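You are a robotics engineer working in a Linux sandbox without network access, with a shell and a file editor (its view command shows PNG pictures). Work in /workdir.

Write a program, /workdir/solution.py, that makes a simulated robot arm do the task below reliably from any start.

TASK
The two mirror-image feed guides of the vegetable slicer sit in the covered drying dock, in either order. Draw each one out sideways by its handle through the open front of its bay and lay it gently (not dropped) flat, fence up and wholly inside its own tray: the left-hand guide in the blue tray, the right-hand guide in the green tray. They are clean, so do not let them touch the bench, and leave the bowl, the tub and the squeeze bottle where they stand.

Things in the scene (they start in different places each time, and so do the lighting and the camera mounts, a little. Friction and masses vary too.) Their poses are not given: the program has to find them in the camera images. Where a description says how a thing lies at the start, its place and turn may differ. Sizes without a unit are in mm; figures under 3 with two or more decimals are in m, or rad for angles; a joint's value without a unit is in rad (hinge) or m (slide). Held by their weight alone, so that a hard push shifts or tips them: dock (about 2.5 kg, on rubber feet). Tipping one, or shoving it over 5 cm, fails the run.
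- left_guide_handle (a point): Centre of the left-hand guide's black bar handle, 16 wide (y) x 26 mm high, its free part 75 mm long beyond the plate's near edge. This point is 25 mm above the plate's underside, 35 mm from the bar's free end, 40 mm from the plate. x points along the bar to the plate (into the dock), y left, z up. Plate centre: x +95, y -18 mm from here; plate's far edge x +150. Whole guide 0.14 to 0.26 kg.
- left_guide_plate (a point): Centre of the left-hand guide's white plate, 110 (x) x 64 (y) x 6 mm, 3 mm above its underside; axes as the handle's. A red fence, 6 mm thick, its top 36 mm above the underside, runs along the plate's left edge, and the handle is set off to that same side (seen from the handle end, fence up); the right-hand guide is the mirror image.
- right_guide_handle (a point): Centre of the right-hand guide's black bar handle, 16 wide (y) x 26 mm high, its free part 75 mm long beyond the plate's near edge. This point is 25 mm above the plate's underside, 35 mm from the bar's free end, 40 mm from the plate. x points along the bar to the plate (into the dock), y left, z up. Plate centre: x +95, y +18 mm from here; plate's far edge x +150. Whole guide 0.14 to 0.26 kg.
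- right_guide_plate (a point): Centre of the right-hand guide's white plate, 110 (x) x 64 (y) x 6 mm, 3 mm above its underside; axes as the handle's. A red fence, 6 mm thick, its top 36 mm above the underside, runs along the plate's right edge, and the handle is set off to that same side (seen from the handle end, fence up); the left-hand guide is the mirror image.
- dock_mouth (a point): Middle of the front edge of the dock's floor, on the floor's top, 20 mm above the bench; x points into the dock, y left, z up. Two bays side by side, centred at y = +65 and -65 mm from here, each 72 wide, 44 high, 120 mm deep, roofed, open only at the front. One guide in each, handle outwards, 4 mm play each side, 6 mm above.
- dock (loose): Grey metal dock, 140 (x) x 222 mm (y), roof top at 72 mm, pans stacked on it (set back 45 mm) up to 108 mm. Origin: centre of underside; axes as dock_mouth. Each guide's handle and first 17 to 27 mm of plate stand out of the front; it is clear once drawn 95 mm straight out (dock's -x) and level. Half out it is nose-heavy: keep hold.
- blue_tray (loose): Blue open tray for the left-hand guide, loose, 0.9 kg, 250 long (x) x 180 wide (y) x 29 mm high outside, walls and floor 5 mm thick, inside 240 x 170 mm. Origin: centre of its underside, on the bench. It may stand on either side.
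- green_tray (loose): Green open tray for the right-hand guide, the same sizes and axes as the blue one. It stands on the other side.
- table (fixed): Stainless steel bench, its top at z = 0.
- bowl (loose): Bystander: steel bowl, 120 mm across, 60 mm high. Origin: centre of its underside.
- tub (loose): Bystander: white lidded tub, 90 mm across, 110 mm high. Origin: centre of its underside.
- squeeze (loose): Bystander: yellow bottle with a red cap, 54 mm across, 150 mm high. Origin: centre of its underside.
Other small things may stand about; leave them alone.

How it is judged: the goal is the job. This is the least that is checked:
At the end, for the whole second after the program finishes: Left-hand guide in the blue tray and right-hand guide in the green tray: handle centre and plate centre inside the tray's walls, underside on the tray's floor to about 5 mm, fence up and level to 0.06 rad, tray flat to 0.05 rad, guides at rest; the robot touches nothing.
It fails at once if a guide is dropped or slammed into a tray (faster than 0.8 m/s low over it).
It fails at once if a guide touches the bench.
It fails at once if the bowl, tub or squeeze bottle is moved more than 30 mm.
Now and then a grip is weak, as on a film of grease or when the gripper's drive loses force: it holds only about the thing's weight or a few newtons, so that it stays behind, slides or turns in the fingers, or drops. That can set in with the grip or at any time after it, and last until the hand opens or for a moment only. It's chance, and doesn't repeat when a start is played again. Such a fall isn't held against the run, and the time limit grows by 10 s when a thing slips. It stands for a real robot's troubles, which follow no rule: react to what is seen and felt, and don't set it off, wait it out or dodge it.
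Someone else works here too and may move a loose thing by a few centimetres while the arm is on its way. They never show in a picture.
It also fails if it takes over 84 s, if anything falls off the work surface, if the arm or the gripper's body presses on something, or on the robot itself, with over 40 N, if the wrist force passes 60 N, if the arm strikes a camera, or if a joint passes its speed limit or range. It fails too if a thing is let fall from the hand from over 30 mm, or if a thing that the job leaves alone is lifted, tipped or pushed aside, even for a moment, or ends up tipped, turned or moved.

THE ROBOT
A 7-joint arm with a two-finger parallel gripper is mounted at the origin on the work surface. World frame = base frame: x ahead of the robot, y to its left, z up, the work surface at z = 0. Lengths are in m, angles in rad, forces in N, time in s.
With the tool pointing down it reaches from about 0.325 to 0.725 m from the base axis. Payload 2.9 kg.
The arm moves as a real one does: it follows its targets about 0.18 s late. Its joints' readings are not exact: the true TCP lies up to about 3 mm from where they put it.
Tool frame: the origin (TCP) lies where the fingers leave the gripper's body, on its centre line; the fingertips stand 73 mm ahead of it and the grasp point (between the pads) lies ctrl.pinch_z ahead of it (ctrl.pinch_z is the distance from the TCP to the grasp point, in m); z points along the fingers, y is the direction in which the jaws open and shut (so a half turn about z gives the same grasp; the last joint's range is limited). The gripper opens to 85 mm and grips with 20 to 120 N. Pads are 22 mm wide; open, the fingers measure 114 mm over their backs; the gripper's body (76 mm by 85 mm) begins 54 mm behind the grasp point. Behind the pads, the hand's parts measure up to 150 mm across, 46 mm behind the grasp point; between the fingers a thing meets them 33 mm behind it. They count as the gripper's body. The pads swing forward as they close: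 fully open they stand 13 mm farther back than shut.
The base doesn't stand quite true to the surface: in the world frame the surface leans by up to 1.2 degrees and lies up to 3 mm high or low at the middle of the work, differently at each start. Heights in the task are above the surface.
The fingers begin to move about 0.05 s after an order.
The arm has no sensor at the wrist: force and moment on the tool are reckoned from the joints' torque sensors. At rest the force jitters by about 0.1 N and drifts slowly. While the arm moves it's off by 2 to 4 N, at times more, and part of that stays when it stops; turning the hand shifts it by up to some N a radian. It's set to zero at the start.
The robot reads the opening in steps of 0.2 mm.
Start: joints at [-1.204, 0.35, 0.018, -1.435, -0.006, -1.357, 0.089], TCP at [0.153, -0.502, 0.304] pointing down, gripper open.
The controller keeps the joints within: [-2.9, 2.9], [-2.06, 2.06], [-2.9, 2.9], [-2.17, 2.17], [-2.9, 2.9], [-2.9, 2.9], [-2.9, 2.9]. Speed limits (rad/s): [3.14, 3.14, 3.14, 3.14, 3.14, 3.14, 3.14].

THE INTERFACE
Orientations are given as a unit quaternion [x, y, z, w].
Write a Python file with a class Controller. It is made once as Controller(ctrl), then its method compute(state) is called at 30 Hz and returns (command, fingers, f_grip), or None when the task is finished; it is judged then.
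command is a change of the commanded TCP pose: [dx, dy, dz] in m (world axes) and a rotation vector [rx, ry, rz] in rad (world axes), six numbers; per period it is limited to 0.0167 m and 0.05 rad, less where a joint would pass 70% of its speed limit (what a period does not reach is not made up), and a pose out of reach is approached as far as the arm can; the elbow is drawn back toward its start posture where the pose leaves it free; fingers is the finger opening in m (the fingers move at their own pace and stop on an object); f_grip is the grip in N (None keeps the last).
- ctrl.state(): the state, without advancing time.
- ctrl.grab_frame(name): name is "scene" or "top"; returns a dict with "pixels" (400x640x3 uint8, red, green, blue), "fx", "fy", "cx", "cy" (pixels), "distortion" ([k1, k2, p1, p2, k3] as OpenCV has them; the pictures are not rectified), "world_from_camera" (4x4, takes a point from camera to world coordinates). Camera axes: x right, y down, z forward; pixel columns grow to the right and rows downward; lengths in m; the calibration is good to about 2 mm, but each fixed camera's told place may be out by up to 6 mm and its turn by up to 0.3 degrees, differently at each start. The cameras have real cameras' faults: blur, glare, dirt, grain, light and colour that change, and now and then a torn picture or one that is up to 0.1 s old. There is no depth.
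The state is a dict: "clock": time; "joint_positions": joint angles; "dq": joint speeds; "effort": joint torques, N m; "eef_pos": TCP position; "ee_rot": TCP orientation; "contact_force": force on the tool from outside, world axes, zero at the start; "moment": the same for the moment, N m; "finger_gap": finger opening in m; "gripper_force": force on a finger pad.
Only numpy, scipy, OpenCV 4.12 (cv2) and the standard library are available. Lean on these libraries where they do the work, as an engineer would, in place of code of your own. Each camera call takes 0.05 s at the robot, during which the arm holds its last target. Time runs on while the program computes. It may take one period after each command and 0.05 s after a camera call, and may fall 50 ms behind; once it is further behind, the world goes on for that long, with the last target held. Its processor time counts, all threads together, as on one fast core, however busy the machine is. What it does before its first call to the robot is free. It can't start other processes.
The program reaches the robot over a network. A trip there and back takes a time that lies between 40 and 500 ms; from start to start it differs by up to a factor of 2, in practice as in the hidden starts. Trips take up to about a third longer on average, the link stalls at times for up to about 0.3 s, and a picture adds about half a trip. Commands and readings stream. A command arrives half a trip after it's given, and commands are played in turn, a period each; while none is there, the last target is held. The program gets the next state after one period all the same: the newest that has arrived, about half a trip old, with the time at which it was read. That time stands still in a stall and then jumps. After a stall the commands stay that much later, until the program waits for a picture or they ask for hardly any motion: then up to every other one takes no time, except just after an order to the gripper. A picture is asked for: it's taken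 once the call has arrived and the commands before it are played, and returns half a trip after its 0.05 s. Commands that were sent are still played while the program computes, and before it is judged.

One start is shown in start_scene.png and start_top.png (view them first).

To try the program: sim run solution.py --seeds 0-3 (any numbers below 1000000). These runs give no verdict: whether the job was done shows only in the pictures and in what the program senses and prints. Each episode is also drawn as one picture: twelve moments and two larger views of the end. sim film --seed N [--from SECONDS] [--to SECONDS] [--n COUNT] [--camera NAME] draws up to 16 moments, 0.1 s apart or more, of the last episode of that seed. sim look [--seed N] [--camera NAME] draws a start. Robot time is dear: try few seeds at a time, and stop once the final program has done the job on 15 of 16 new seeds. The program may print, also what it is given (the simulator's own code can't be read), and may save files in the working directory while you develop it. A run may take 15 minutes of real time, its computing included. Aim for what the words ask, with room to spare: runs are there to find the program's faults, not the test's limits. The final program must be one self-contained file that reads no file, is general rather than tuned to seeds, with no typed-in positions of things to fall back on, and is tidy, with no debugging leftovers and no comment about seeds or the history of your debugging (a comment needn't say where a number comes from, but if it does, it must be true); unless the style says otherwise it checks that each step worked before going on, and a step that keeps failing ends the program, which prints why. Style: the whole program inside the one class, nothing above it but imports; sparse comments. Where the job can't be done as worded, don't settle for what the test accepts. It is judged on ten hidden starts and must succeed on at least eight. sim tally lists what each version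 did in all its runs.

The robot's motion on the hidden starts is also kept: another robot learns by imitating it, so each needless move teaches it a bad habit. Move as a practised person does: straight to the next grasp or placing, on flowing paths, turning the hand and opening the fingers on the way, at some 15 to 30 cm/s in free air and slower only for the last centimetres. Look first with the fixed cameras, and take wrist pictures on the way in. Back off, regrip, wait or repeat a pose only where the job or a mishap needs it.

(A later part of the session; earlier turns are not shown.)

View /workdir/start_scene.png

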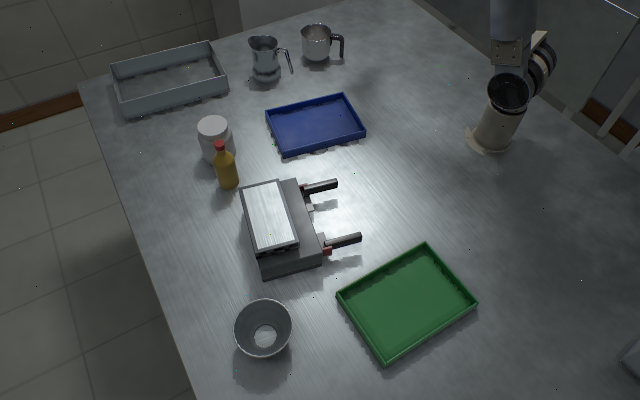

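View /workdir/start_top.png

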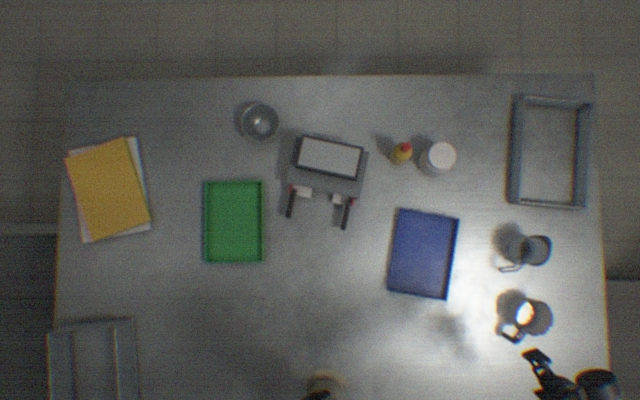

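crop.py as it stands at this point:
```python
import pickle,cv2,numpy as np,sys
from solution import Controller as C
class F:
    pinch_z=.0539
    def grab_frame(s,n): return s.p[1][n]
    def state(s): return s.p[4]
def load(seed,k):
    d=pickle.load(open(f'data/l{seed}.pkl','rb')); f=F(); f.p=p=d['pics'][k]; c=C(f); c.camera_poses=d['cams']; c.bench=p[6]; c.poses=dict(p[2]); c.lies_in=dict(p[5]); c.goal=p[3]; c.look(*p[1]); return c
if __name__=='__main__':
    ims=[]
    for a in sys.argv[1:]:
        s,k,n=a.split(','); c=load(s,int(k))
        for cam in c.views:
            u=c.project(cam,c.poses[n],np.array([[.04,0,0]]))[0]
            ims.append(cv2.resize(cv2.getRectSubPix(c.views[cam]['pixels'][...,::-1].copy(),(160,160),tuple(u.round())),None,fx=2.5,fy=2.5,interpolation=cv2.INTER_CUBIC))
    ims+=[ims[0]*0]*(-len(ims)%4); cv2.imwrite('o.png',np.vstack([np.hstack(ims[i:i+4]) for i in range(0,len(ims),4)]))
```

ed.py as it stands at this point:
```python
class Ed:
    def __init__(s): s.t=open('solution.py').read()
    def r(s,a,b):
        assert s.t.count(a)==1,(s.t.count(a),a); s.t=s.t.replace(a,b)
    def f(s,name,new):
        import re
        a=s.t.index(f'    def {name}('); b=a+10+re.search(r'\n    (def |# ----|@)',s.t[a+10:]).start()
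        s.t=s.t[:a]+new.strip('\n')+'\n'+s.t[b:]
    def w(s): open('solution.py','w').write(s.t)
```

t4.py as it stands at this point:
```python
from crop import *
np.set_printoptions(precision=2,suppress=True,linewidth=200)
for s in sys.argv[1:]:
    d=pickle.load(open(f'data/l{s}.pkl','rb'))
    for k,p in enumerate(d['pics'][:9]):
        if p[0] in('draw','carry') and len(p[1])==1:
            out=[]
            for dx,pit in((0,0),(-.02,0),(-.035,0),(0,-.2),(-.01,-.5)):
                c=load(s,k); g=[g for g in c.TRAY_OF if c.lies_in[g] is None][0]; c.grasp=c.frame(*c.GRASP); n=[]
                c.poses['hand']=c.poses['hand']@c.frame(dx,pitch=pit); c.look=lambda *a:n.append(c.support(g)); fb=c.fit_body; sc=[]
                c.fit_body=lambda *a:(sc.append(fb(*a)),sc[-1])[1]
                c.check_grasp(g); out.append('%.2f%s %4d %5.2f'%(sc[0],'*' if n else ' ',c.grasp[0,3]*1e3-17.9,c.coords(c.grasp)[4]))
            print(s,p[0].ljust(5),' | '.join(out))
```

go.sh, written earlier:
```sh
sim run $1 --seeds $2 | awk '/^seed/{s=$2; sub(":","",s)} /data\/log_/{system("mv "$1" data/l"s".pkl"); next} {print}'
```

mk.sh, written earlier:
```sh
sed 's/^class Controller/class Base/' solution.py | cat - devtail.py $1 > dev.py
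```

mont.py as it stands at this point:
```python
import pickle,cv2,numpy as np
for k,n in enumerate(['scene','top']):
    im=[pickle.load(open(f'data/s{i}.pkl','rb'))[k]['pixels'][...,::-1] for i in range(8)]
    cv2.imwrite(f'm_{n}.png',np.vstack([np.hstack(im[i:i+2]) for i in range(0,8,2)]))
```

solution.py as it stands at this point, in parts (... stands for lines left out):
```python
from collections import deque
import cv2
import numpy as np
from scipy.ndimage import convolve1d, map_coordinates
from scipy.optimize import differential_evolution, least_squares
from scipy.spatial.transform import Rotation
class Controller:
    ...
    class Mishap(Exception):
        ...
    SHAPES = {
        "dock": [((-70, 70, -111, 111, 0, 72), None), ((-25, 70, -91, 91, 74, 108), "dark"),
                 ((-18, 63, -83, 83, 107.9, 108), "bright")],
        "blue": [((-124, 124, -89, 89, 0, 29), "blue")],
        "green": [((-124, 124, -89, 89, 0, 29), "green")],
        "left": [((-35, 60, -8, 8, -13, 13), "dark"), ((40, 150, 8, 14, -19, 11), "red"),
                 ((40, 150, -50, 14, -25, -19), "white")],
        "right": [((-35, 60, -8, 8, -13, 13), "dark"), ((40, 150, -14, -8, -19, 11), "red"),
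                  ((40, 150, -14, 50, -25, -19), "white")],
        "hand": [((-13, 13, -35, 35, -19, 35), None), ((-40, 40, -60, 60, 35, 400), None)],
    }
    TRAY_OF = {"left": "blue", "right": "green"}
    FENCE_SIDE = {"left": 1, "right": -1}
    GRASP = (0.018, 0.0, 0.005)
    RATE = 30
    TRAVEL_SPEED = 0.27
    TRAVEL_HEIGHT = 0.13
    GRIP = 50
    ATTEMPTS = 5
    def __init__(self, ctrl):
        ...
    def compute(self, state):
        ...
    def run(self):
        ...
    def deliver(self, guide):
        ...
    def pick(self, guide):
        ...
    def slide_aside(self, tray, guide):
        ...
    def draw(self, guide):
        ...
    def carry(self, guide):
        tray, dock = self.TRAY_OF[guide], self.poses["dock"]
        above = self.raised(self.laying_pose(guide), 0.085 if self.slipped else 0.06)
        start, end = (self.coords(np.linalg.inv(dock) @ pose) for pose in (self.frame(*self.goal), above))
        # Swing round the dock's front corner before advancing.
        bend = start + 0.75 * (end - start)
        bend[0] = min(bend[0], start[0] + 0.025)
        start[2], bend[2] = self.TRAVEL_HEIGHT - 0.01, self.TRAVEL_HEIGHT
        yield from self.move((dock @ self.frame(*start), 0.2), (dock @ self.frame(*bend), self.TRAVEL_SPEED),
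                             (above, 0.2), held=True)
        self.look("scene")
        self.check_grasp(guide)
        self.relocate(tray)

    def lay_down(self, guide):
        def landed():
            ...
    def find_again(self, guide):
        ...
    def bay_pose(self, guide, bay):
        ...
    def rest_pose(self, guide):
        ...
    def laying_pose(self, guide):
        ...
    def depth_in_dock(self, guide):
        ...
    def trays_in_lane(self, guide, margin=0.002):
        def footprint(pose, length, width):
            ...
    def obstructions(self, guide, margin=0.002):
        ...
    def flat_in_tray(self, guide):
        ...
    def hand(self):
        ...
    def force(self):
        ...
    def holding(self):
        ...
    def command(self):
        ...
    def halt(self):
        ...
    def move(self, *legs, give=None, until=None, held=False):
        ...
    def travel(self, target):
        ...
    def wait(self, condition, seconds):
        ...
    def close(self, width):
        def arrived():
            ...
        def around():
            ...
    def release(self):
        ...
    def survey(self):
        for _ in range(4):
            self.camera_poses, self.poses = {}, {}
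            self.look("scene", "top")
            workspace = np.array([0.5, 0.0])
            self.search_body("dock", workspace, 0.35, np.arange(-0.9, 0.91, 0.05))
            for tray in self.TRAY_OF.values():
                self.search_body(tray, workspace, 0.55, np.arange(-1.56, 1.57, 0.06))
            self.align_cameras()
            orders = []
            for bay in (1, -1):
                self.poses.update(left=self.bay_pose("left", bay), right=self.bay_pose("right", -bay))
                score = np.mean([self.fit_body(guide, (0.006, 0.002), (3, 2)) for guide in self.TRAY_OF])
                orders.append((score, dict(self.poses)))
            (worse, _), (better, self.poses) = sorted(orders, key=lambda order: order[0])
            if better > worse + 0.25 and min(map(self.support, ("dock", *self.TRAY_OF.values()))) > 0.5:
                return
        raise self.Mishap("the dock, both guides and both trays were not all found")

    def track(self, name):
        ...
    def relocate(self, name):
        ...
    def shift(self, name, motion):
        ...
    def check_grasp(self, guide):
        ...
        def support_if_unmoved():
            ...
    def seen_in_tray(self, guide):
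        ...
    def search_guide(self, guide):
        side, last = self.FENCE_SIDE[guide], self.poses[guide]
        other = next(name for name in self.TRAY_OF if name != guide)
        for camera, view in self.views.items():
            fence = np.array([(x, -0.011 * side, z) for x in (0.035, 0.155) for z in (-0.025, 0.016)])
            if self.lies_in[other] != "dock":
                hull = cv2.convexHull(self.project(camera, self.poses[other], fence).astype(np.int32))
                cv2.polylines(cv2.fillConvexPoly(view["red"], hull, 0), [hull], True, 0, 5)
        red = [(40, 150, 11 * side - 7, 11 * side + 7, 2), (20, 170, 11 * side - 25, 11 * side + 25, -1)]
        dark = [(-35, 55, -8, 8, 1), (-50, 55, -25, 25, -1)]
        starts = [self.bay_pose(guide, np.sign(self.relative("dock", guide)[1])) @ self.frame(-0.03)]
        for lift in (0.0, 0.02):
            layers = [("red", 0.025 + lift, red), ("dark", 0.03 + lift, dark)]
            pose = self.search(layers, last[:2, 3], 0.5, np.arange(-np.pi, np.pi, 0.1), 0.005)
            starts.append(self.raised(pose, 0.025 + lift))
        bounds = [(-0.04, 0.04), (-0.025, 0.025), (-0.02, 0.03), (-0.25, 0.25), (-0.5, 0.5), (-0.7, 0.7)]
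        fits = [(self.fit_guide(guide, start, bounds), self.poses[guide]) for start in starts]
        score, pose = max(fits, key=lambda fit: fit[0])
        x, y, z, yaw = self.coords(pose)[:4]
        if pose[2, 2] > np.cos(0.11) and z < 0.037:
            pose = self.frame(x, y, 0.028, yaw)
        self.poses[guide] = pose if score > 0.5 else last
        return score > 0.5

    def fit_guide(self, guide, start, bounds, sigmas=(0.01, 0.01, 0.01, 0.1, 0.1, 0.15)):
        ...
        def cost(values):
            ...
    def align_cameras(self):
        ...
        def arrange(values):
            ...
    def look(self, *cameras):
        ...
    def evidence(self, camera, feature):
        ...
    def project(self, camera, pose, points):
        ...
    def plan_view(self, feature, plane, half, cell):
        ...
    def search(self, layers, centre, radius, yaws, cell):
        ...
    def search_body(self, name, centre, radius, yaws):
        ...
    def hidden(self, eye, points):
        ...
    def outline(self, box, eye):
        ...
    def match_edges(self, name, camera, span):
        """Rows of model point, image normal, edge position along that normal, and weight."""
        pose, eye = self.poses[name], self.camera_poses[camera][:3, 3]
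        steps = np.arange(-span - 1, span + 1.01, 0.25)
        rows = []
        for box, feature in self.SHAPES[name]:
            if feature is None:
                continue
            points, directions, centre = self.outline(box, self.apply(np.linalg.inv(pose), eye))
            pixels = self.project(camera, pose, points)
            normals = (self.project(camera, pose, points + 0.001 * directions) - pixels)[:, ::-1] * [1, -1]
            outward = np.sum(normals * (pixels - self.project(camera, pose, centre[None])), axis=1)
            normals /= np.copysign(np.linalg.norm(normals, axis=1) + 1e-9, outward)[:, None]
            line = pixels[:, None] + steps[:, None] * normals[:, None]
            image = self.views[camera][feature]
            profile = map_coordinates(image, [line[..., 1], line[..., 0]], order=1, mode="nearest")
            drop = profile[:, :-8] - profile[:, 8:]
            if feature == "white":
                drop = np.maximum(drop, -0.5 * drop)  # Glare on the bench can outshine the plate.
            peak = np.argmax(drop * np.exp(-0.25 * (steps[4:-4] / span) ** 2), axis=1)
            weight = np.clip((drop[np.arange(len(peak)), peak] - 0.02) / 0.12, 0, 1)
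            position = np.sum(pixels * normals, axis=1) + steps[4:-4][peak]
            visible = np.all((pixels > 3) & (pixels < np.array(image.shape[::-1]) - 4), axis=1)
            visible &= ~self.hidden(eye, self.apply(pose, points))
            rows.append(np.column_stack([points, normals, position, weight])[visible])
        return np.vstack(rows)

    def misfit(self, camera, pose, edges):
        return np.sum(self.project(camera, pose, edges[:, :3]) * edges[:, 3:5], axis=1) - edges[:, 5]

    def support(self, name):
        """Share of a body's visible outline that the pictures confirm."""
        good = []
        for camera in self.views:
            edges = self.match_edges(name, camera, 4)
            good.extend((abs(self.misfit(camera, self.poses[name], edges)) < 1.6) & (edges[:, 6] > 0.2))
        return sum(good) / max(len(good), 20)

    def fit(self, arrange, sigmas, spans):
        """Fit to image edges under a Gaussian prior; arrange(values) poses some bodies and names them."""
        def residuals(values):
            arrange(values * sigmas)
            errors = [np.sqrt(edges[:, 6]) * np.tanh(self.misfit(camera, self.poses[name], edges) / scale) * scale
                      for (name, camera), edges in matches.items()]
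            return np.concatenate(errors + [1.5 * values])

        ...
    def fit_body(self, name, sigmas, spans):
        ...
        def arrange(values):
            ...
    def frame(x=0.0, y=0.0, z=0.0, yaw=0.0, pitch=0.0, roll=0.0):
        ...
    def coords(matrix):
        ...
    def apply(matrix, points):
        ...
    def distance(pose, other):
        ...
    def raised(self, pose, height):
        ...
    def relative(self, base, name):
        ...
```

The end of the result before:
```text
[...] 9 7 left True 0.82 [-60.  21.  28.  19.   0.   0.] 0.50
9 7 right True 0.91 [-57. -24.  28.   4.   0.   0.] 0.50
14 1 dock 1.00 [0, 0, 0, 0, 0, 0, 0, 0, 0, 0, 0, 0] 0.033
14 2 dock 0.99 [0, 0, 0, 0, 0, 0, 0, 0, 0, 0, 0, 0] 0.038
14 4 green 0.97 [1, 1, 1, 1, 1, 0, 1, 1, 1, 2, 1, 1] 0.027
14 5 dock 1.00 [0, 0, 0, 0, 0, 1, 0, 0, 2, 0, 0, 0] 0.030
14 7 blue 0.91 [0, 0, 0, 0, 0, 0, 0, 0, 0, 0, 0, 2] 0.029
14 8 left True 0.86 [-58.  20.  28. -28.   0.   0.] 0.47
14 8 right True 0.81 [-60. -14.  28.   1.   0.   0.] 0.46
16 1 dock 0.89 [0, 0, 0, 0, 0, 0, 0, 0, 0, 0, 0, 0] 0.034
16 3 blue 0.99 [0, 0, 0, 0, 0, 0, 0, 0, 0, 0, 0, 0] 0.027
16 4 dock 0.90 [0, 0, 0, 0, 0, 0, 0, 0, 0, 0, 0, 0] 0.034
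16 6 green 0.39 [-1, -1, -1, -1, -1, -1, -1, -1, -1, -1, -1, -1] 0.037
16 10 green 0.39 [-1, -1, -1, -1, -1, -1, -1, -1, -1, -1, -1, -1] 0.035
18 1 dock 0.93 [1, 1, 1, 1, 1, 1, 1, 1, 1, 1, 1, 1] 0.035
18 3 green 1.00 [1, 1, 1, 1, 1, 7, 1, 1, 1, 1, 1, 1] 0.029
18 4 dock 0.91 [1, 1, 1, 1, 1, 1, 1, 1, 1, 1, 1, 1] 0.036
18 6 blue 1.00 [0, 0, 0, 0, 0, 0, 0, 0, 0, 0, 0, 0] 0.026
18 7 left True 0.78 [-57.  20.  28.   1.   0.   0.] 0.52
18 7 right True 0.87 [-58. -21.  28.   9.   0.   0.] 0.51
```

```bash
cd /workdir; cat > ov.py <<'E'
from crop import *
ims=[]
for a in sys.argv[1:]:
    s,k,n=a.split(','); c=load(s,int(k))
    if k=='0': c.survey()
    for cam in c.views:
        u=c.project(cam,c.poses[n],np.zeros((1,3)))[0].round()
        for im in (c.views[cam]['pixels'][...,::-1].copy(),cv2.cvtColor(np.clip(c.views[cam][n]*250+60,0,255).astype('u1'),cv2.COLOR_GRAY2BGR)):
            im=cv2.resize(cv2.getRectSubPix(im,(121,121),tuple(u)),None,fx=4,fy=4,interpolation=cv2.INTER_CUBIC)
            for p in c.project(cam,c.poses[n],c.match_edges(n,cam,4)[:,:3]): cv2.circle(im,tuple(((p-u+60.5)*4).astype(int)),1,(0,0,255))
            ims.append(im)
ims+=[ims[0]*0]*(-len(ims)%4); cv2.imwrite('o.png',np.vstack([np.hstack(ims[i:i+4]) for i in range(0,len(ims),4)]))
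E
python3 ov.py 16,0,green 16,7,green
```

View /workdir/o.png

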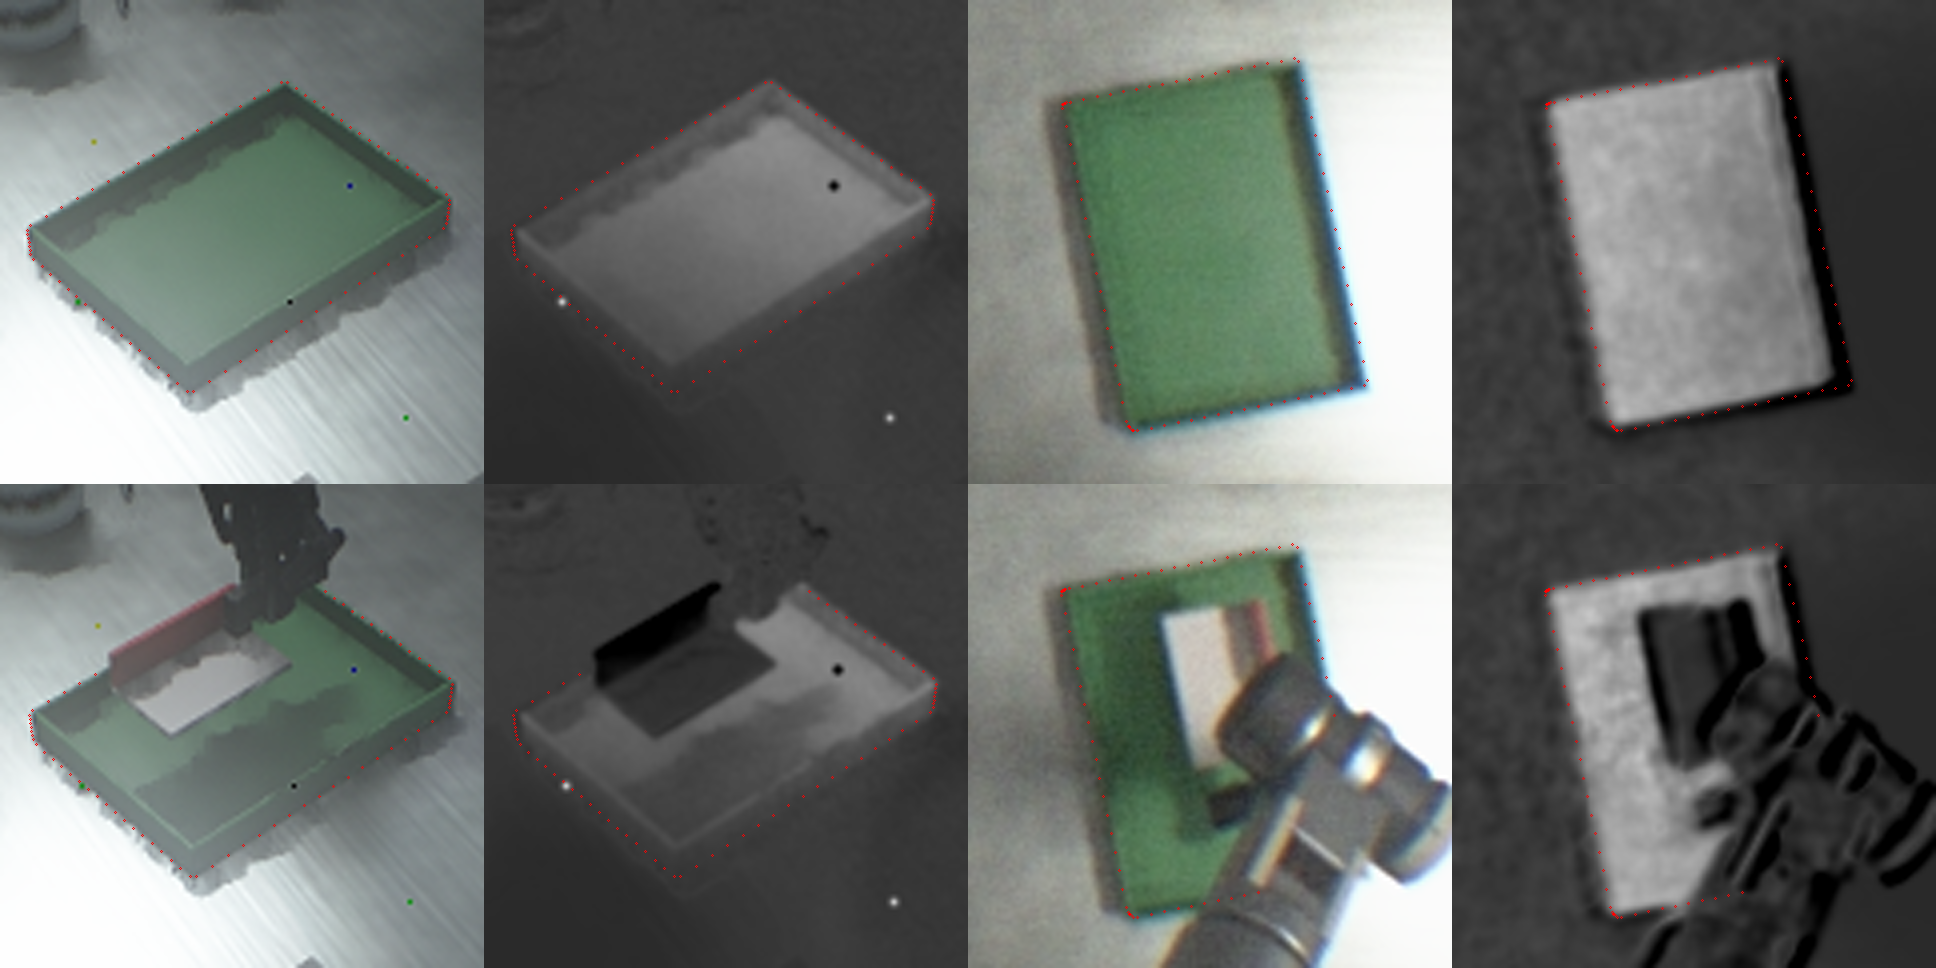

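```bash
cd /workdir; python3 - <<'E'
from ed import Ed
e=Ed()
e.r("edge position along that normal, and weight.","edge position along that normal, weight, and edge direction.")
e.r("[points, normals, position, weight]","[points, normals, position, weight, directions]")
e.f('support','''
    def support(self, name):
        """Share of a body's visible outline that the pictures confirm, sides and ends counting alike."""
        sides, ends = [], []
        for camera in self.views:
            edges = self.match_edges(name, camera, 4)
            good = (abs(self.misfit(camera, self.poses[name], edges)) < 1.6) & (edges[:, 6] > 0.2)
            sides.extend(good[edges[:, 7] == 1])
            ends.extend(good[edges[:, 7] == 0])
        return np.mean([sum(good) / max(len(good), 10) for good in (sides, ends)])
''')
e.r("self.TRAY_OF.values()))) > 0.5:","self.TRAY_OF.values()))) > 0.4:")
e.r("better > worse + 0.25","better > worse + 0.2")
e.r("pose if score > 0.5 else last\n        return score > 0.5","pose if score > 0.55 else last\n        return score > 0.55")
e.r('''        # Swing round the dock's front corner before advancing.
''','''        # Rise away from the roof's edge and swing round the dock's corner before advancing.
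        start[0] -= 0.015
''')
e.r("start[0] + 0.025)","start[0] + 0.04)")
e.w()
E
export OMP_NUM_THREADS=1; python3 t4.py 4 5 6 7 8 9 11 12 14 16 18 19 | grep -v XX | sort -k2,2 -s | cut -c1-68
cat > t5.py <<'E'
from crop import *
st=pickle.load(open('data/l5.pkl','rb'))['pics'][0][4]
for i in range(24):
    fr=pickle.load(open(f'data/s{i}.pkl','rb')); f=F(); f.p=(0,dict(scene=fr[0],top=fr[1]),0,0,st); c=C(f); fb=c.fit_body; sc=[]
    c.fit_body=lambda *a:(sc.append(fb(*a)),sc[-1])[1]; c.survey(); print(i,np.round(sc,2),np.round([c.support(n) for n in('dock','blue','green')],2),[c.trays_in_lane(g) for g in c.TRAY_OF])
E
python3 t5.py
cat > inj.py <<'E'
    MODE='XX'
    def inject(s,r):
        s.n=getattr(s,'n',{}); s.n[s.tag]=k=s.n.get(s.tag,0)+1
        tag,a,b,op={'pivot':('carry',22,28,.0162),'stay':('draw',14,45,.019),'slide':('draw',14,21,.017),'drop':('lay_down',9,20,.022),'fall':('carry',5,20,.022)}[s.MODE]
        if s.tag==tag and a<=k<b: return r[0],op,20
        return r
E
for m in pivot:30 slide:31 stay:32 drop:33 fall:34; do sed "s/XX/${m%:*}/" inj.py > i2.py; sh mk.sh i2.py; echo == $m; sh go.sh dev.py ${m#*:}; done; ls -t pics | head -5
```

```text
4 carry 0.95     0  0.00 | 0.59*  -15  0.17 | 0.53*  -31  0.16 | 0.8
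4 carry 0.94     0  0.00 | 0.78*  -15  0.00 | 0.48*  -32  0.00 | 0.4
5 carry 1.00     0  0.00 | 0.98*    0  0.00 | 0.46*  -31  0.00 | 0.7
5 carry 0.94     0  0.00 | 0.97*    0  0.00 | 0.60*  -30  0.00 | 0.6
6 carry 0.93     0  0.00 | 0.94*  -21  0.00 | 0.55*  -36  0.00 | 0.5
6 carry 0.90     0  0.00 | 0.54*  -16  0.00 | 0.50*  -32  0.00 | 0.6
7 carry 0.91     0  0.00 | 0.91     0  0.00 | 0.51*  -24  0.16 | 0.7
7 carry 0.88     0  0.00 | 0.91*    0  0.00 | 0.41*  -27  0.00 | 0.4
8 carry 0.96     0  0.00 | 0.93*  -14  0.00 | 0.54*  -31  0.00 | 0.5
8 carry 0.87     0  0.00 | 0.57*  -29  0.00 | 0.44*  -44  0.00 | 0.6
9 carry 0.91     0  0.00 | 0.94*    0  0.00 | 0.42*  -31  0.00 | 0.6
9 carry 0.97     0  0.00 | 0.94*    0  0.00 | 0.61*  -29  0.00 | 0.8
11 carry 0.97     0  0.00 | 0.88     0  0.00 | 0.63*  -29  0.00 | 0.
11 carry 0.94     0  0.00 | 0.62*  -30  0.00 | 0.61*  -44  0.00 | 0.
12 carry 0.83     0  0.00 | 0.80*  -20  0.00 | 0.41*  -34  0.00 | 0.
12 carry 0.87     0  0.00 | 0.90     0  0.00 | 0.47*  -22  0.00 | 0.
14 carry 0.88     0  0.00 | 0.87*    0  0.00 | 0.39*  -35  0.00 | 0.
14 carry 0.85     0  0.00 | 0.85*    0  0.00 | 0.63*  -27  0.00 | 0.
16 carry 0.78     0  0.00 | 0.78*    0  0.00 | 0.31*  -30  0.00 | 0.
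16 carry 0.81     0  0.00 | 0.78     0  0.00 | 0.40*  -23  0.00 | 0.
18 carry 0.85     0  0.00 | 0.87*    0  0.00 | 0.45*  -26  0.00 | 0.
18 carry 0.98     0  0.00 | 0.95*    0  0.00 | 0.47*  -33  0.00 | 0.
19 carry 0.85     0  0.00 | 0.84*    0  0.00 | 0.35*  -29  0.00 | 0.
19 carry 0.75     0  0.00 | 0.76*    0  0.00 | 0.47*  -27  0.00 | 0.
4 draw  0.90     0  0.00 | 0.55*  -24  0.00 | 0.38*  -38  0.00 | 0.6
4 draw  0.89     0  0.00 | 0.49*  -22  0.00 | 0.46*  -38  0.00 | 0.5
5 draw  0.96     0  0.00 | 0.69     0  0.00 | 0.43*  -36  0.00 | 0.7
5 draw  0.80     0  0.00 | 0.73     0  0.00 | 0.46*  -31  0.00 | 0.5
6 draw  0.85     0  0.00 | 0.64*  -27  0.00 | 0.37*  -37  0.00 | 0.6
6 draw  0.53*    0  0.00 | 0.53*    0  0.00 | 0.36*  -28  0.00 | 0.5
7 draw  0.84     0  0.00 | 0.57*  -19  0.00 | 0.53*  -36  0.00 | 0.7
7 draw  0.91     0  0.00 | 0.60*  -13  0.00 | 0.57*  -26  0.00 | 0.7
8 draw  0.80     0  0.00 | 0.58*    0  0.00 | 0.29*  -51  0.00 | 0.5
8 draw  0.76     0  0.00 | 0.62*  -12  0.00 | 0.43*  -28  0.00 | 0.6
9 draw  0.95     0  0.00 | 0.71     0  0.00 | 0.37*  -30  0.00 | 0.8
9 draw  0.91     0  0.00 | 0.72     0  0.00 | 0.55*  -28  0.00 | 0.9
11 draw  0.90     0  0.00 | 0.63*  -38  0.00 | 0.45*  -38  0.00 | 0.
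11 draw  0.72     0  0.00 | 0.67     0  0.00 | 0.40*  -30  0.00 | 0.
12 draw  0.83     0  0.00 | 0.62*  -17  0.00 | 0.61*  -28  0.00 | 0.
12 draw  0.77     0  0.00 | 0.57*    0  0.00 | 0.54*  -25  0.00 | 0.
14 draw  0.85     0  0.00 | 0.68     0  0.00 | 0.70*  -29  0.00 | 0.
14 draw  0.86     0  0.00 | 0.65     0  0.00 | 0.51*  -21  0.00 | 0.
16 draw  0.57*    0  0.00 | 0.43*  -13  0.00 | 0.29*  -27  0.00 | 0.
16 draw  0.67     0  0.00 | 0.52*    0  0.00 | 0.49*    0  0.00 | 0.
18 draw  0.83     0  0.00 | 0.54*  -21  0.00 | 0.43*  -39  0.00 | 0.
18 draw  0.84     0  0.00 | 0.66     0  0.00 | 0.52*  -32  0.00 | 0.
19 draw  0.85     0  0.00 | 0.67     0  0.00 | 0.37*  -26  0.00 | 0.
19 draw  0.71     0  0.00 | 0.58*  -13  0.00 | 0.45*  -29  0.00 | 0.
0 [0.18 0.18 0.89 0.8 ] [1.   1.   0.98] [[], []]
1 [0.1  0.14 0.96 0.92] [0.98 0.94 0.78] [[], []]
2 [0.22 0.21 0.96 0.96] [0.93 0.95 0.94] [[], []]
3 [0.18 0.17 0.97 0.88] [0.98 0.99 0.87] [[], []]
4 [0.16 0.12 0.98 0.94] [0.95 0.99 0.88] [[], []]
5 [0.9  0.88 0.09 0.24] [0.99 0.95 0.76] [[], []]
6 [0.96 0.94 0.14 0.27] [0.99 0.97 0.78] [[], []]
7 [0.27 0.27 0.94 0.82] [0.94 0.97 0.99] [[], []]
8 [0.94 0.89 0.2  0.14] [0.95 0.96 0.78] [[], []]
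9 [0.96 0.94 0.17 0.33] [0.99 0.99 0.99] [[], []]
10 [0.09 0.12 0.93 0.98] [0.95 0.97 0.78] [[], []]
11 [0.87 0.9  0.15 0.11] [0.96 0.97 0.77] [[], []]
12 [0.33 0.1  0.85 0.86] [0.96 0.99 0.84] [[], []]
13 [0.13 0.26 0.92 0.9 ] [0.9  1.   0.86] [[], []]
14 [0.93 0.9  0.29 0.17] [0.9  0.98 0.99] [[], ['blue']]
15 [0.94 0.83 0.11 0.14] [0.82 0.88 0.79] [[], []]
16 [0.25 0.22 0.88 0.9 ] [0.94 1.   0.66] [[], []]
17 [0.91 0.9  0.13 0.26] [0.94 0.89 1.  ] [[], []]
18 [0.99 1.   0.12 0.24] [0.96 1.   0.88] [[], []]
19 [0.82 0.98 0.3  0.3 ] [0.92 1.   0.94] [['green'], []]
20 [0.92 0.96 0.16 0.14] [0.91 0.92 0.79] [[], []]
21 [0.89 0.88 0.12 0.18] [0.92 1.   0.86] [[], []]
22 [0.96 0.83 0.16 0.21] [0.92 0.98 0.87] [[], []]
23 [0.24 0.22 0.87 0.96] [0.84 1.   0.87] [[], []]
== pivot:30
seed 30: ran (28.97 s, 1.12 s of it while the program computed)
  : {'wrist_N': 12.1, 'joint_speed': 0.43}
  printed:
    7.7 s, right guide: it slipped out of the fingers.
     9.9 travel right 0.03 [-0. -2.  3.  4.  8.  1.]
     9.9 travel right 0.93 [-1.  0.  2. -6. 37. 19.]
     9.9 travel right 0.91 [ -4.  -1.  -5.   1. -35.  80.]
      halt z 40.1
      halt z 33.5
    Done: both guides lie in their trays.
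    {'travel': 4, 'pick': 3, 'close': 3, 'draw': 4, 'carry': 7, 'release': 15, 'lay_down': 5, 'run': 2} 9 looks; min grip 0
    end [array([-0.058,  0.012,  0.029,  0.015, -0.011, -0.007]), array([-0.056, -0.018,  0.028,  0.007, -0.015, -0.026])] trim [ 0.003 -0.022  0.016]
1 run
== slide:31
seed 31: ran (26.17 s, 0.78 s of it while the program computed)
  : {'wrist_N': 21.38, 'joint_speed': 0.34}; upsets: ['blue_tray was moved 18 mm at 9.0 s']
  printed:
     6.4 draw left 0.63 [ 1. -1.  0.  0.  4.  0.]
     6.8 draw left 0.65 [ 3. -1. -0.  0.  5.  0.]
      halt z 37.3
      halt z 36.3
    Done: both guides lie in their trays.
    {'travel': 7, 'pick': 3, 'close': 5, 'draw': 11, 'carry': 7, 'lay_down': 9, 'release': 24, 'run': 3} 11 looks; min grip 0
    end [array([-0.064,  0.012,  0.03 ,  0.035, -0.022, -0.008]), array([-0.062, -0.024,  0.032,  0.003, -0.02 ,  0.016])] trim [-0.022  0.561  0.525]
1 run
== stay:32
seed 32: ran (33.73 s, 1.13 s of it while the program computed)
  : {'wrist_N': 13.05, 'joint_speed': 0.29}
  printed:
     7.0 draw right 0.18 [ 3.  1. -2. -0.  5. -0.]
     7.3 draw right 0.28 [ 3.  0. -2.  0.  5.  0.]
     7.3 draw right 0.30 [ 4. -0. -3.  0. 46.  0.]
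    7.7 s, right guide: it slipped out of the fingers.
     10.4 travel right 0.93 [ -0.  -1.   2.  70. 140. 147.]
     10.4 travel right 0.33 [ 8. -0.  1. 70. 20. 56.]
     10.4 travel right 0.33 [ -3.   1.  -6.  52. -28. 174.]
      halt z 34.8
      halt z 34.1
    Done: both guides lie in their trays.
    {'travel': 7, 'pick': 3, 'close': 5, 'draw': 10, 'carry': 5, 'release': 15, 'lay_down': 4, 'run': 1} 12 looks; min grip 0
    end [array([-0.058,  0.022,  0.033,  0.002, -0.024, -0.013]), array([-0.057, -0.019,  0.031,  0.002, -0.021,  0.005])] trim [ 0.004 -0.359  1.045]
1 run
== drop:33
seed 33: ran (24.42 s, 1.69 s of it while the program computed)
  : {'wrist_N': 9.29, 'joint_speed': 0.3}; upsets: ['blue_tray was moved 18 mm at 7.2 s']
  printed:
      halt z 84.4
    8.8 s, left guide: it met something above the tray's floor.
    9.1 s, left guide: it slipped out of the fingers.
     11.4 travel left 0.47 [  9.  -1. -17. -31.  -1. -56.]
     11.4 travel left 0.92 [  4.   5.  11. -26. 115. -43.]
     11.4 travel left 0.90 [ 1.  4.  6. -9. 21. -6.]
    19.2 s, right guide: it slipped out of the fingers.
     22.0 travel right 0.24 [  -5.    3.    1.   21. -101.  -37.]
     22.0 travel right 0.95 [  0.   0.   3. -20.  47. 410.]
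     22.0 travel right 0.94 [  1.   1.  -1. -43.  24. 369.]
    Done: both guides lie in their trays.
    {'travel': 4, 'pick': 2, 'close': 6, 'draw': 11, 'carry': 10, 'lay_down': 4, 'release': 4, 'run': 3} 10 looks; min grip 0
    end [array([-0.058,  0.021,  0.032,  0.08 , -0.022, -0.003]), array([-0.074,  0.033,  0.029, -0.242, -0.011,  0.009])] trim [0.006 0.005 0.714]
1 run
== fall:34
seed 34: ran (28.72 s, 1.01 s of it while the program computed)
  : {'wrist_N': 33.41, 'joint_speed': 0.45}
  printed:
    7.5 s, right guide: it slipped out of the fingers.
     9.7 travel right 0.55 [ 5. -2. -3. 17. 54. 39.]
     9.7 travel right 0.89 [  1.  -1.   5.  10.  50. 137.]
     9.7 travel right 0.88 [ -1.  -0.  -3.   5.  -5. 150.]
      halt z 37.9
      halt z 35.6
    Done: both guides lie in their trays.
    {'travel': 4, 'pick': 2, 'close': 2, 'draw': 5, 'carry': 7, 'release': 35, 'lay_down': 3, 'run': 2} 9 looks; min grip 0
    end [array([-0.059,  0.017,  0.032,  0.017, -0.021, -0.026]), array([-0.057, -0.023,  0.03 , -0.018, -0.011,  0.016])] trim [0.   0.   0.26]
1 run
film_51_34.png
film_50_33.png
film_49_32.png
film_48_31.png
film_47_30.png
```

View /workdir/pics/film_47_30.png

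View /workdir/pics/film_49_32.png

```bash
cd /workdir; sed -n 55,345p solution.py
```

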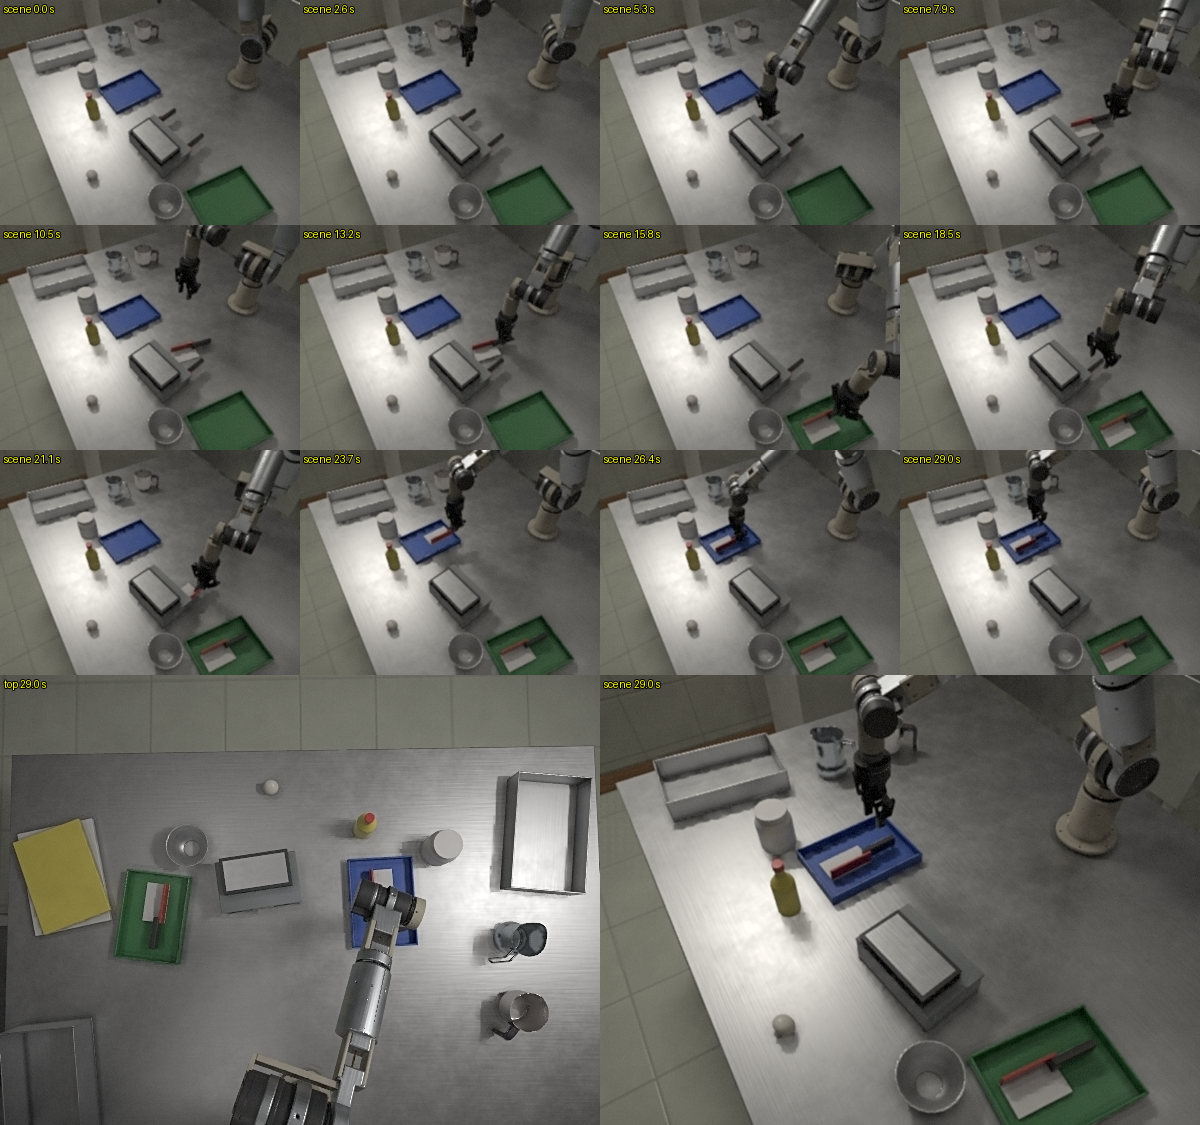

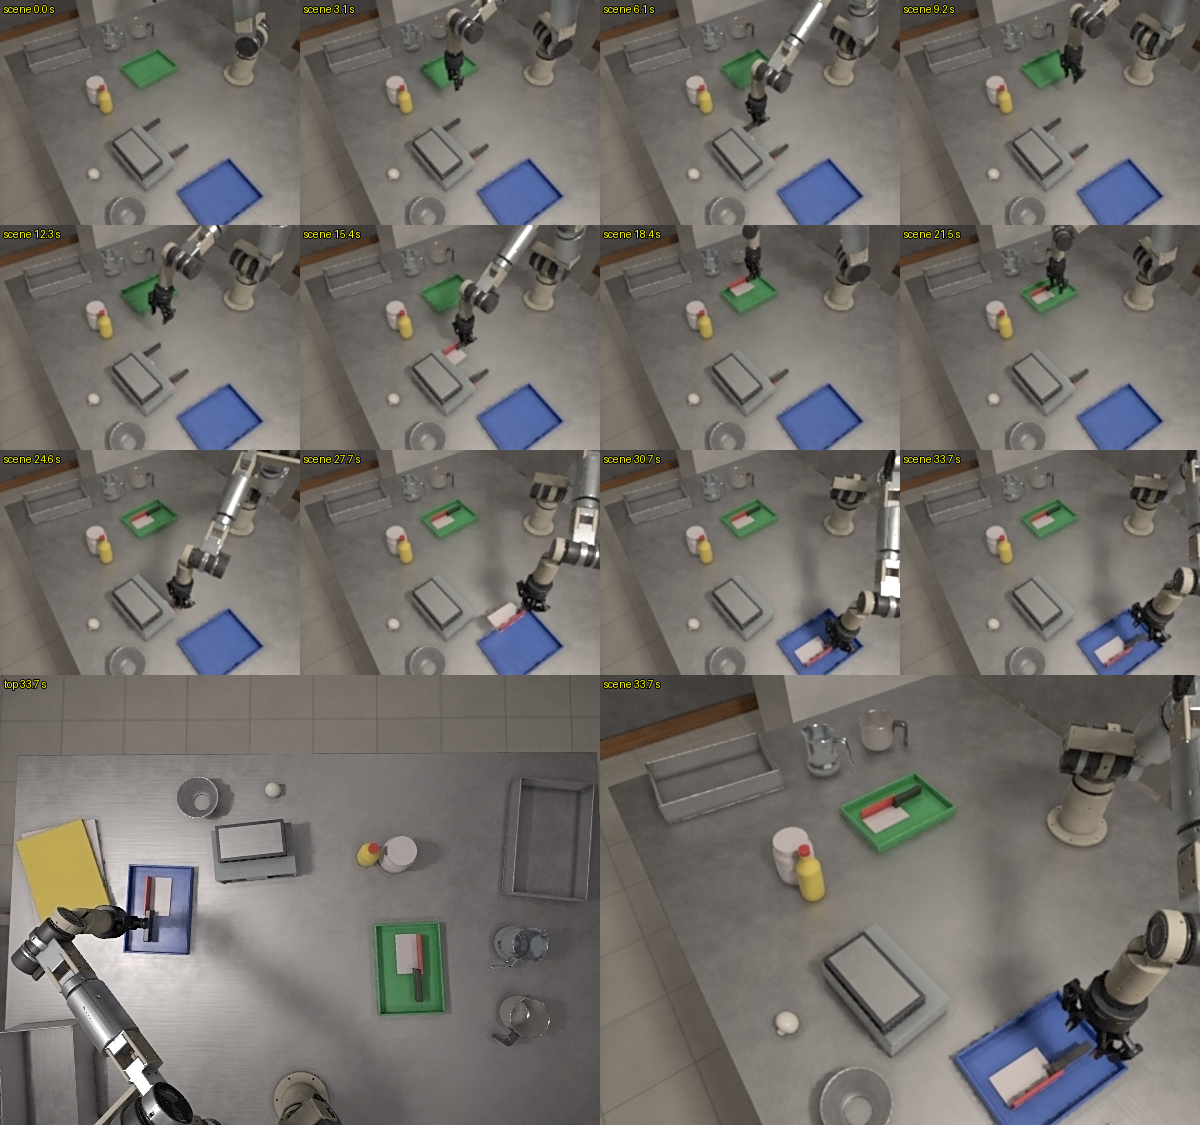

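```text
        self.grasp = None
        self.slipped = False
        self.script = self.run()

    def compute(self, state):
        self.state = state
        self.forces.append(state["contact_force"])
        self.clocks.append(state["clock"])
        return next(self.script, None)

    # ---- the job ----

    def run(self):
        try:
            self.survey()
            self.goal = self.coords(np.linalg.inv(self.bench) @ self.sent @ np.linalg.inv(self.tool))
            pending = sorted(self.TRAY_OF, key=lambda guide: self.distance(self.poses[guide], self.hand()))
            for _ in range(3):
                for guide in pending:
                    yield from self.deliver(guide)
                self.look("scene", "top")
                pending = [guide for guide in self.TRAY_OF if not self.seen_in_tray(guide)]
                if not pending:
                    print("Done: both guides lie in their trays.")
                    return
            raise self.Mishap(f"the {pending[0]} guide does not lie flat in its tray")
        except self.Mishap as reason:
            print(f"Stopped: {reason}.")

    def deliver(self, guide):
        for attempt in range(self.ATTEMPTS):
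            try:
                if not self.holding():
                    if attempt or self.lies_in[guide] != "dock":
                        yield from self.find_again(guide)
                        if self.flat_in_tray(guide):
                            return
                    yield from self.pick(guide)
                if self.depth_in_dock(guide) > 0:
                    yield from self.draw(guide)
                yield from self.carry(guide)
                yield from self.lay_down(guide)
                return
            except self.Mishap as reason:
                print(f"{self.state['clock']:.1f} s, {guide} guide: {reason}.")
        raise self.Mishap(f"{self.ATTEMPTS} tries at the {guide} guide failed")

    def pick(self, guide):
        self.grasp, self.slipped = self.frame(*self.GRASP), False
        for _ in range(3):
            for tray, blocked in self.obstructions(guide):
                yield from self.slide_aside(tray, blocked)
            self.opening = 0.06 if self.lies_in[guide] == "dock" else 0.04
            yield from self.travel(self.poses[guide] @ self.grasp @ self.frame(z=0.048))
            if self.lies_in[guide] != "dock":
                break
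            self.look("scene")
            self.relocate("dock")
            for tray, _ in self.obstructions(guide, 0.05):
                self.track(tray)
            if not self.obstructions(guide):
                break
        else:
            raise self.Mishap("a tray still blocks the way out of the dock")
        target = self.poses[guide] @ self.grasp
        yield from self.move((target @ self.frame(z=0.048), 0.12), (target, 0.11))
        yield from self.close(0.016)
        self.lies_in[guide] = None

    def slide_aside(self, tray, guide):
        """A tray's wall stands higher than the dock's floor, so the tray must leave the guide's lane."""
        side = np.sign(self.relative("dock", tray)[1])
        wall = self.frame(-0.02, side * 0.0875, 0.032)
        self.opening = 0.04
        yield from self.travel(self.raised(self.poses[tray] @ wall, 0.05))
        self.look("scene")
        self.relocate(tray)
        target = self.poses[tray] @ wall
        yield from self.move((self.raised(target, 0.05), 0.15), (target, 0.1))
        try:
            yield from self.close(0.005)
            step = self.frame(*self.poses["dock"][:3, :3] @ [-0.001, side * 0.003, 0])
            while tray in self.trays_in_lane(guide, 0.015):
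                self.shift(tray, step)
            yield from self.move((self.poses[tray] @ wall, 0.1), give=(0, 0, 0.0004))
        except self.Mishap as reason:
            print(f"{self.state['clock']:.1f} s, {tray} tray: {reason}.")
        yield from self.release()

    def draw(self, guide):
        for _ in range(3):
            x, y = self.relative("dock", guide)[:2]
            lifted = self.poses["dock"] @ self.frame(x - 0.003, y, 0.0495) @ self.grasp
            clear = self.poses["dock"] @ self.frame(-0.234, y, 0.048) @ self.grasp
            yield from self.move((lifted, 0.025), (clear, 0.11), give=(0, 0.002, 0.0003), held=True)
            self.look("scene")
            self.check_grasp(guide)
            if not self.slipped or self.depth_in_dock(guide) < -0.005:
                return
        raise self.Mishap("it does not come out of the dock")

    def carry(self, guide):
        tray, dock = self.TRAY_OF[guide], self.poses["dock"]
        above = self.raised(self.laying_pose(guide), 0.085 if self.slipped else 0.06)
        start, end = (self.coords(np.linalg.inv(dock) @ pose) for pose in (self.frame(*self.goal), above))
        # Rise away from the roof's edge and swing round the dock's corner before advancing.
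        start[0] -= 0.015
        bend = start + 0.75 * (end - start)
        bend[0] = min(bend[0], start[0] + 0.04)
        start[2], bend[2] = self.TRAVEL_HEIGHT - 0.01, self.TRAVEL_HEIGHT
        yield from self.move((dock @ self.frame(*start), 0.2), (dock @ self.frame(*bend), self.TRAVEL_SPEED),
                             (above, 0.2), held=True)
        self.look("scene")
        self.check_grasp(guide)
        self.relocate(tray)

    def lay_down(self, guide):
        def landed():
            height, push = self.hand()[2, 3] - rest[2, 3], self.force()[2]
            if height > 0.016 and push < 2:
                self.tare = np.median(self.forces, axis=0)
            # A drooping nose touches early and lightly; going on down levels it in the fingers.
            return push > (10 if self.slipped or height > 0.006 else 3.5)

        rest = self.laying_pose(guide)
        doubt = 0.006 if self.slipped else 0.0
        descent = [(self.goal[2] - rest[2, 3], 0.15), (0.013 + doubt, 0.12), (0.005 + doubt, 0.03), (-0.02, 0.009)]
        legs = [(self.raised(rest, height), speed) for height, speed in descent]
        if not (yield from self.move(*legs, until=landed, held=True)):
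            raise self.Mishap("the tray's floor was not felt")
        if self.hand()[2, 3] > rest[2, 3] + 0.015:
            raise self.Mishap("it met something above the tray's floor")
        self.goal[2] += 0.0015
        yield from self.release()
        self.poses[guide], self.lies_in[guide] = self.rest_pose(guide), self.TRAY_OF[guide]
        if "dock" not in self.lies_in.values():
            yield from self.move((self.raised(rest, 0.1), 0.2))

    def find_again(self, guide):
        """Let go, move out of the cameras' way and see where everything lies."""
        yield from self.release()
        x, y = self.goal[:2]
        bearing = np.arctan2(y, x) - np.copysign(0.6, y)
        yield from self.travel(self.frame(0.36 * np.cos(bearing), 0.36 * np.sin(bearing), 0.2, self.goal[3]))
        for _ in range(2):
            self.look("scene", "top")
            for name in ("dock", *self.TRAY_OF.values()):
                self.track(name)
            if self.search_guide(guide):
                docked = self.depth_in_dock(guide) > 0
                self.lies_in[guide] = "dock" if docked else self.TRAY_OF[guide] if self.flat_in_tray(guide) else None
                if self.poses[guide][2, 2] < 0.75:
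                    raise self.Mishap("it has toppled and cannot be taken from above")
                return
        raise self.Mishap("it is nowhere to be seen fence up")

    # ---- layout ----

    def bay_pose(self, guide, bay):
        return self.poses["dock"] @ self.frame(-0.132, 0.065 * bay + 0.018 * self.FENCE_SIDE[guide], 0.045)

    def rest_pose(self, guide):
        return self.poses[self.TRAY_OF[guide]] @ self.frame(-0.0575, 0.018 * self.FENCE_SIDE[guide], 0.03)

    def laying_pose(self, guide):
        """Where the hand lays the guide flat, leaning if the guide has turned in the fingers."""
        x, y, z, _, pitch, _ = self.coords(self.grasp)
        return self.rest_pose(guide) @ self.frame(x, y, z, pitch=max(pitch, -0.7))

    def depth_in_dock(self, guide):
        nose = np.array([0.15, -0.018 * self.FENCE_SIDE[guide], -0.022])
        x, y, z = self.apply(np.linalg.inv(self.poses["dock"]) @ self.poses[guide], nose)
        return x + 0.07 if abs(y) < 0.1 and z < 0.06 else -np.inf

    def trays_in_lane(self, guide, margin=0.002):
        def footprint(pose, length, width):
            x, y, _, yaw = self.coords(pose)[:4]
            return (1000 * x, 1000 * y), (1000 * length, 1000 * width), np.degrees(yaw)

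        if self.depth_in_dock(guide) < 0:
            return []
        middle = self.poses["dock"] @ self.frame(-0.14, np.copysign(0.065, self.relative("dock", guide)[1]))
        lane = footprint(middle, 0.106 + 2 * margin, 0.064 + 2 * margin)
        return [tray for tray in self.TRAY_OF.values()
                if cv2.rotatedRectangleIntersection(lane, footprint(self.poses[tray], 0.25, 0.18))[0]]

    def obstructions(self, guide, margin=0.002):
        """Trays in this guide's lane, and its own tray where the other guide's handle may overhang it."""
        return [(tray, docked) for docked, place in self.lies_in.items() if place == "dock"
                for tray in self.trays_in_lane(docked, margin) if docked == guide or tray == self.TRAY_OF[guide]]

    def flat_in_tray(self, guide):
        pose = np.linalg.inv(self.poses[self.TRAY_OF[guide]]) @ self.poses[guide]
        corners = np.array([(-35, 8, -25), (-35, -8, -25), (40, -50, -25), (150, -50, -25), (150, 14, -25)])
        corners = self.apply(pose, corners * [1, self.FENCE_SIDE[guide], 1] / 1000)
        return bool(np.all(abs(corners) < [0.123, 0.088, 0.017]))

    # ---- motion ----

    def hand(self):
        tcp = self.frame(*self.state["eef_pos"])
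        tcp[:3, :3] = Rotation.from_quat(self.state["ee_rot"]).as_matrix()
        return np.linalg.inv(self.bench) @ tcp @ np.linalg.inv(self.tool)

    def force(self):
        return self.state["contact_force"] - self.tare

    def holding(self):
        return self.opening == 0 and self.state["finger_gap"] > 0.008

    def command(self):
        target = self.bench @ self.frame(*self.goal) @ self.tool
        shift = target[:3, 3] - self.sent[:3, 3]
        turn = Rotation.from_matrix(target[:3, :3] @ self.sent[:3, :3].T).as_rotvec()
        change = np.r_[shift, turn] / max(1, np.linalg.norm(shift) / 0.012, np.linalg.norm(turn) / 0.045)
        self.sent[:3, 3] += change[:3]
        self.sent[:3, :3] = Rotation.from_rotvec(change[3:]).as_matrix() @ self.sent[:3, :3]
        return change, self.opening, self.grip

    def halt(self):
        """Take back the lead that the target has over the arm."""
        self.goal = np.r_[self.hand()[:3, 3], self.goal[3:]]

    def move(self, *legs, give=None, until=None, held=False):
        """Follow legs of (pose, speed) with rounded corners; give is in m/s per N along the hand's axes."""
        path = [self.goal]
        for pose, speed in legs:
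            end = self.coords(pose)
            change = end - path[-1]
            seconds = max(np.linalg.norm(change[:3]) / speed, np.linalg.norm(change[3:]))
            path.extend(np.linspace(path[-1], end, int(seconds * self.RATE + 1.99))[1:])
        window = np.hanning(13)
        smooth = convolve1d(np.pad(path, ((2, 3), (0, 0)), "edge"), window / window.sum(), axis=0, mode="nearest")
        path = deque([*smooth, path[-1]])
        while path:
            if until and until():
                self.halt()
                return True
            if np.linalg.norm(self.force()) > 25:
                self.halt()
                yield from self.wait(lambda: np.linalg.norm(self.force()) < 15, 1.0)
                raise self.Mishap("the hand met resistance")
            if held and not self.holding():
                raise self.Mishap("it slipped out of the fingers")
            if give:
                axes = self.hand()[:3, :3]
                push = axes.T @ self.force()
                push -= np.clip(push, [-1.5, -1.5, -4], 1.5)
                # Steady contact means the bench frame is a little off, so that is what yields.
                self.bench = self.bench @ self.frame(*axes @ (push * give / self.RATE))
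            blind = until and self.clocks[0] == self.clocks[-1]
            if not blind:
                self.goal = path.popleft()
            yield self.command()

    def travel(self, target):
        """Go to a pose by an arch that clears the trays, the handles and the dock's roof."""
        here = self.frame(*self.goal)
        legs = []
        if here[2, 3] < self.TRAVEL_HEIGHT - 0.02:
            legs.append((self.raised(here, self.TRAVEL_HEIGHT - 0.02 - here[2, 3]), 0.22))
        if target[2, 3] < self.TRAVEL_HEIGHT:
            legs.append((self.raised(target, self.TRAVEL_HEIGHT - target[2, 3]), self.TRAVEL_SPEED))
        yield from self.move(*legs, (target, 0.2))

    def wait(self, condition, seconds):
        deadline = self.state["clock"] + seconds
        while not condition() and self.state["clock"] < deadline:
            yield self.command()
        return condition()

    def close(self, width):
        def arrived():
            return self.distance(self.hand(), self.frame(*self.goal)) < 0.02

        def around():
            return abs(self.state["finger_gap"] - width) < 0.004

        if not (yield from self.wait(arrived, 1.5)):
            self.sent = self.bench @ self.hand() @ self.tool
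            self.halt()
            raise self.Mishap("the hand did not reach its grasp")
        for _ in range(2):
            # The pads meet the thing slowly and lightly: a hard snap would spin the wrist.
            self.grip = 20
            while self.opening > width - 0.004:
                if self.opening > width + 0.016:
                    self.tare = np.median(self.forces, axis=0)
                    self.opening -= 0.003
                self.opening = max(self.opening - 0.002, 0)
                yield self.command()
```

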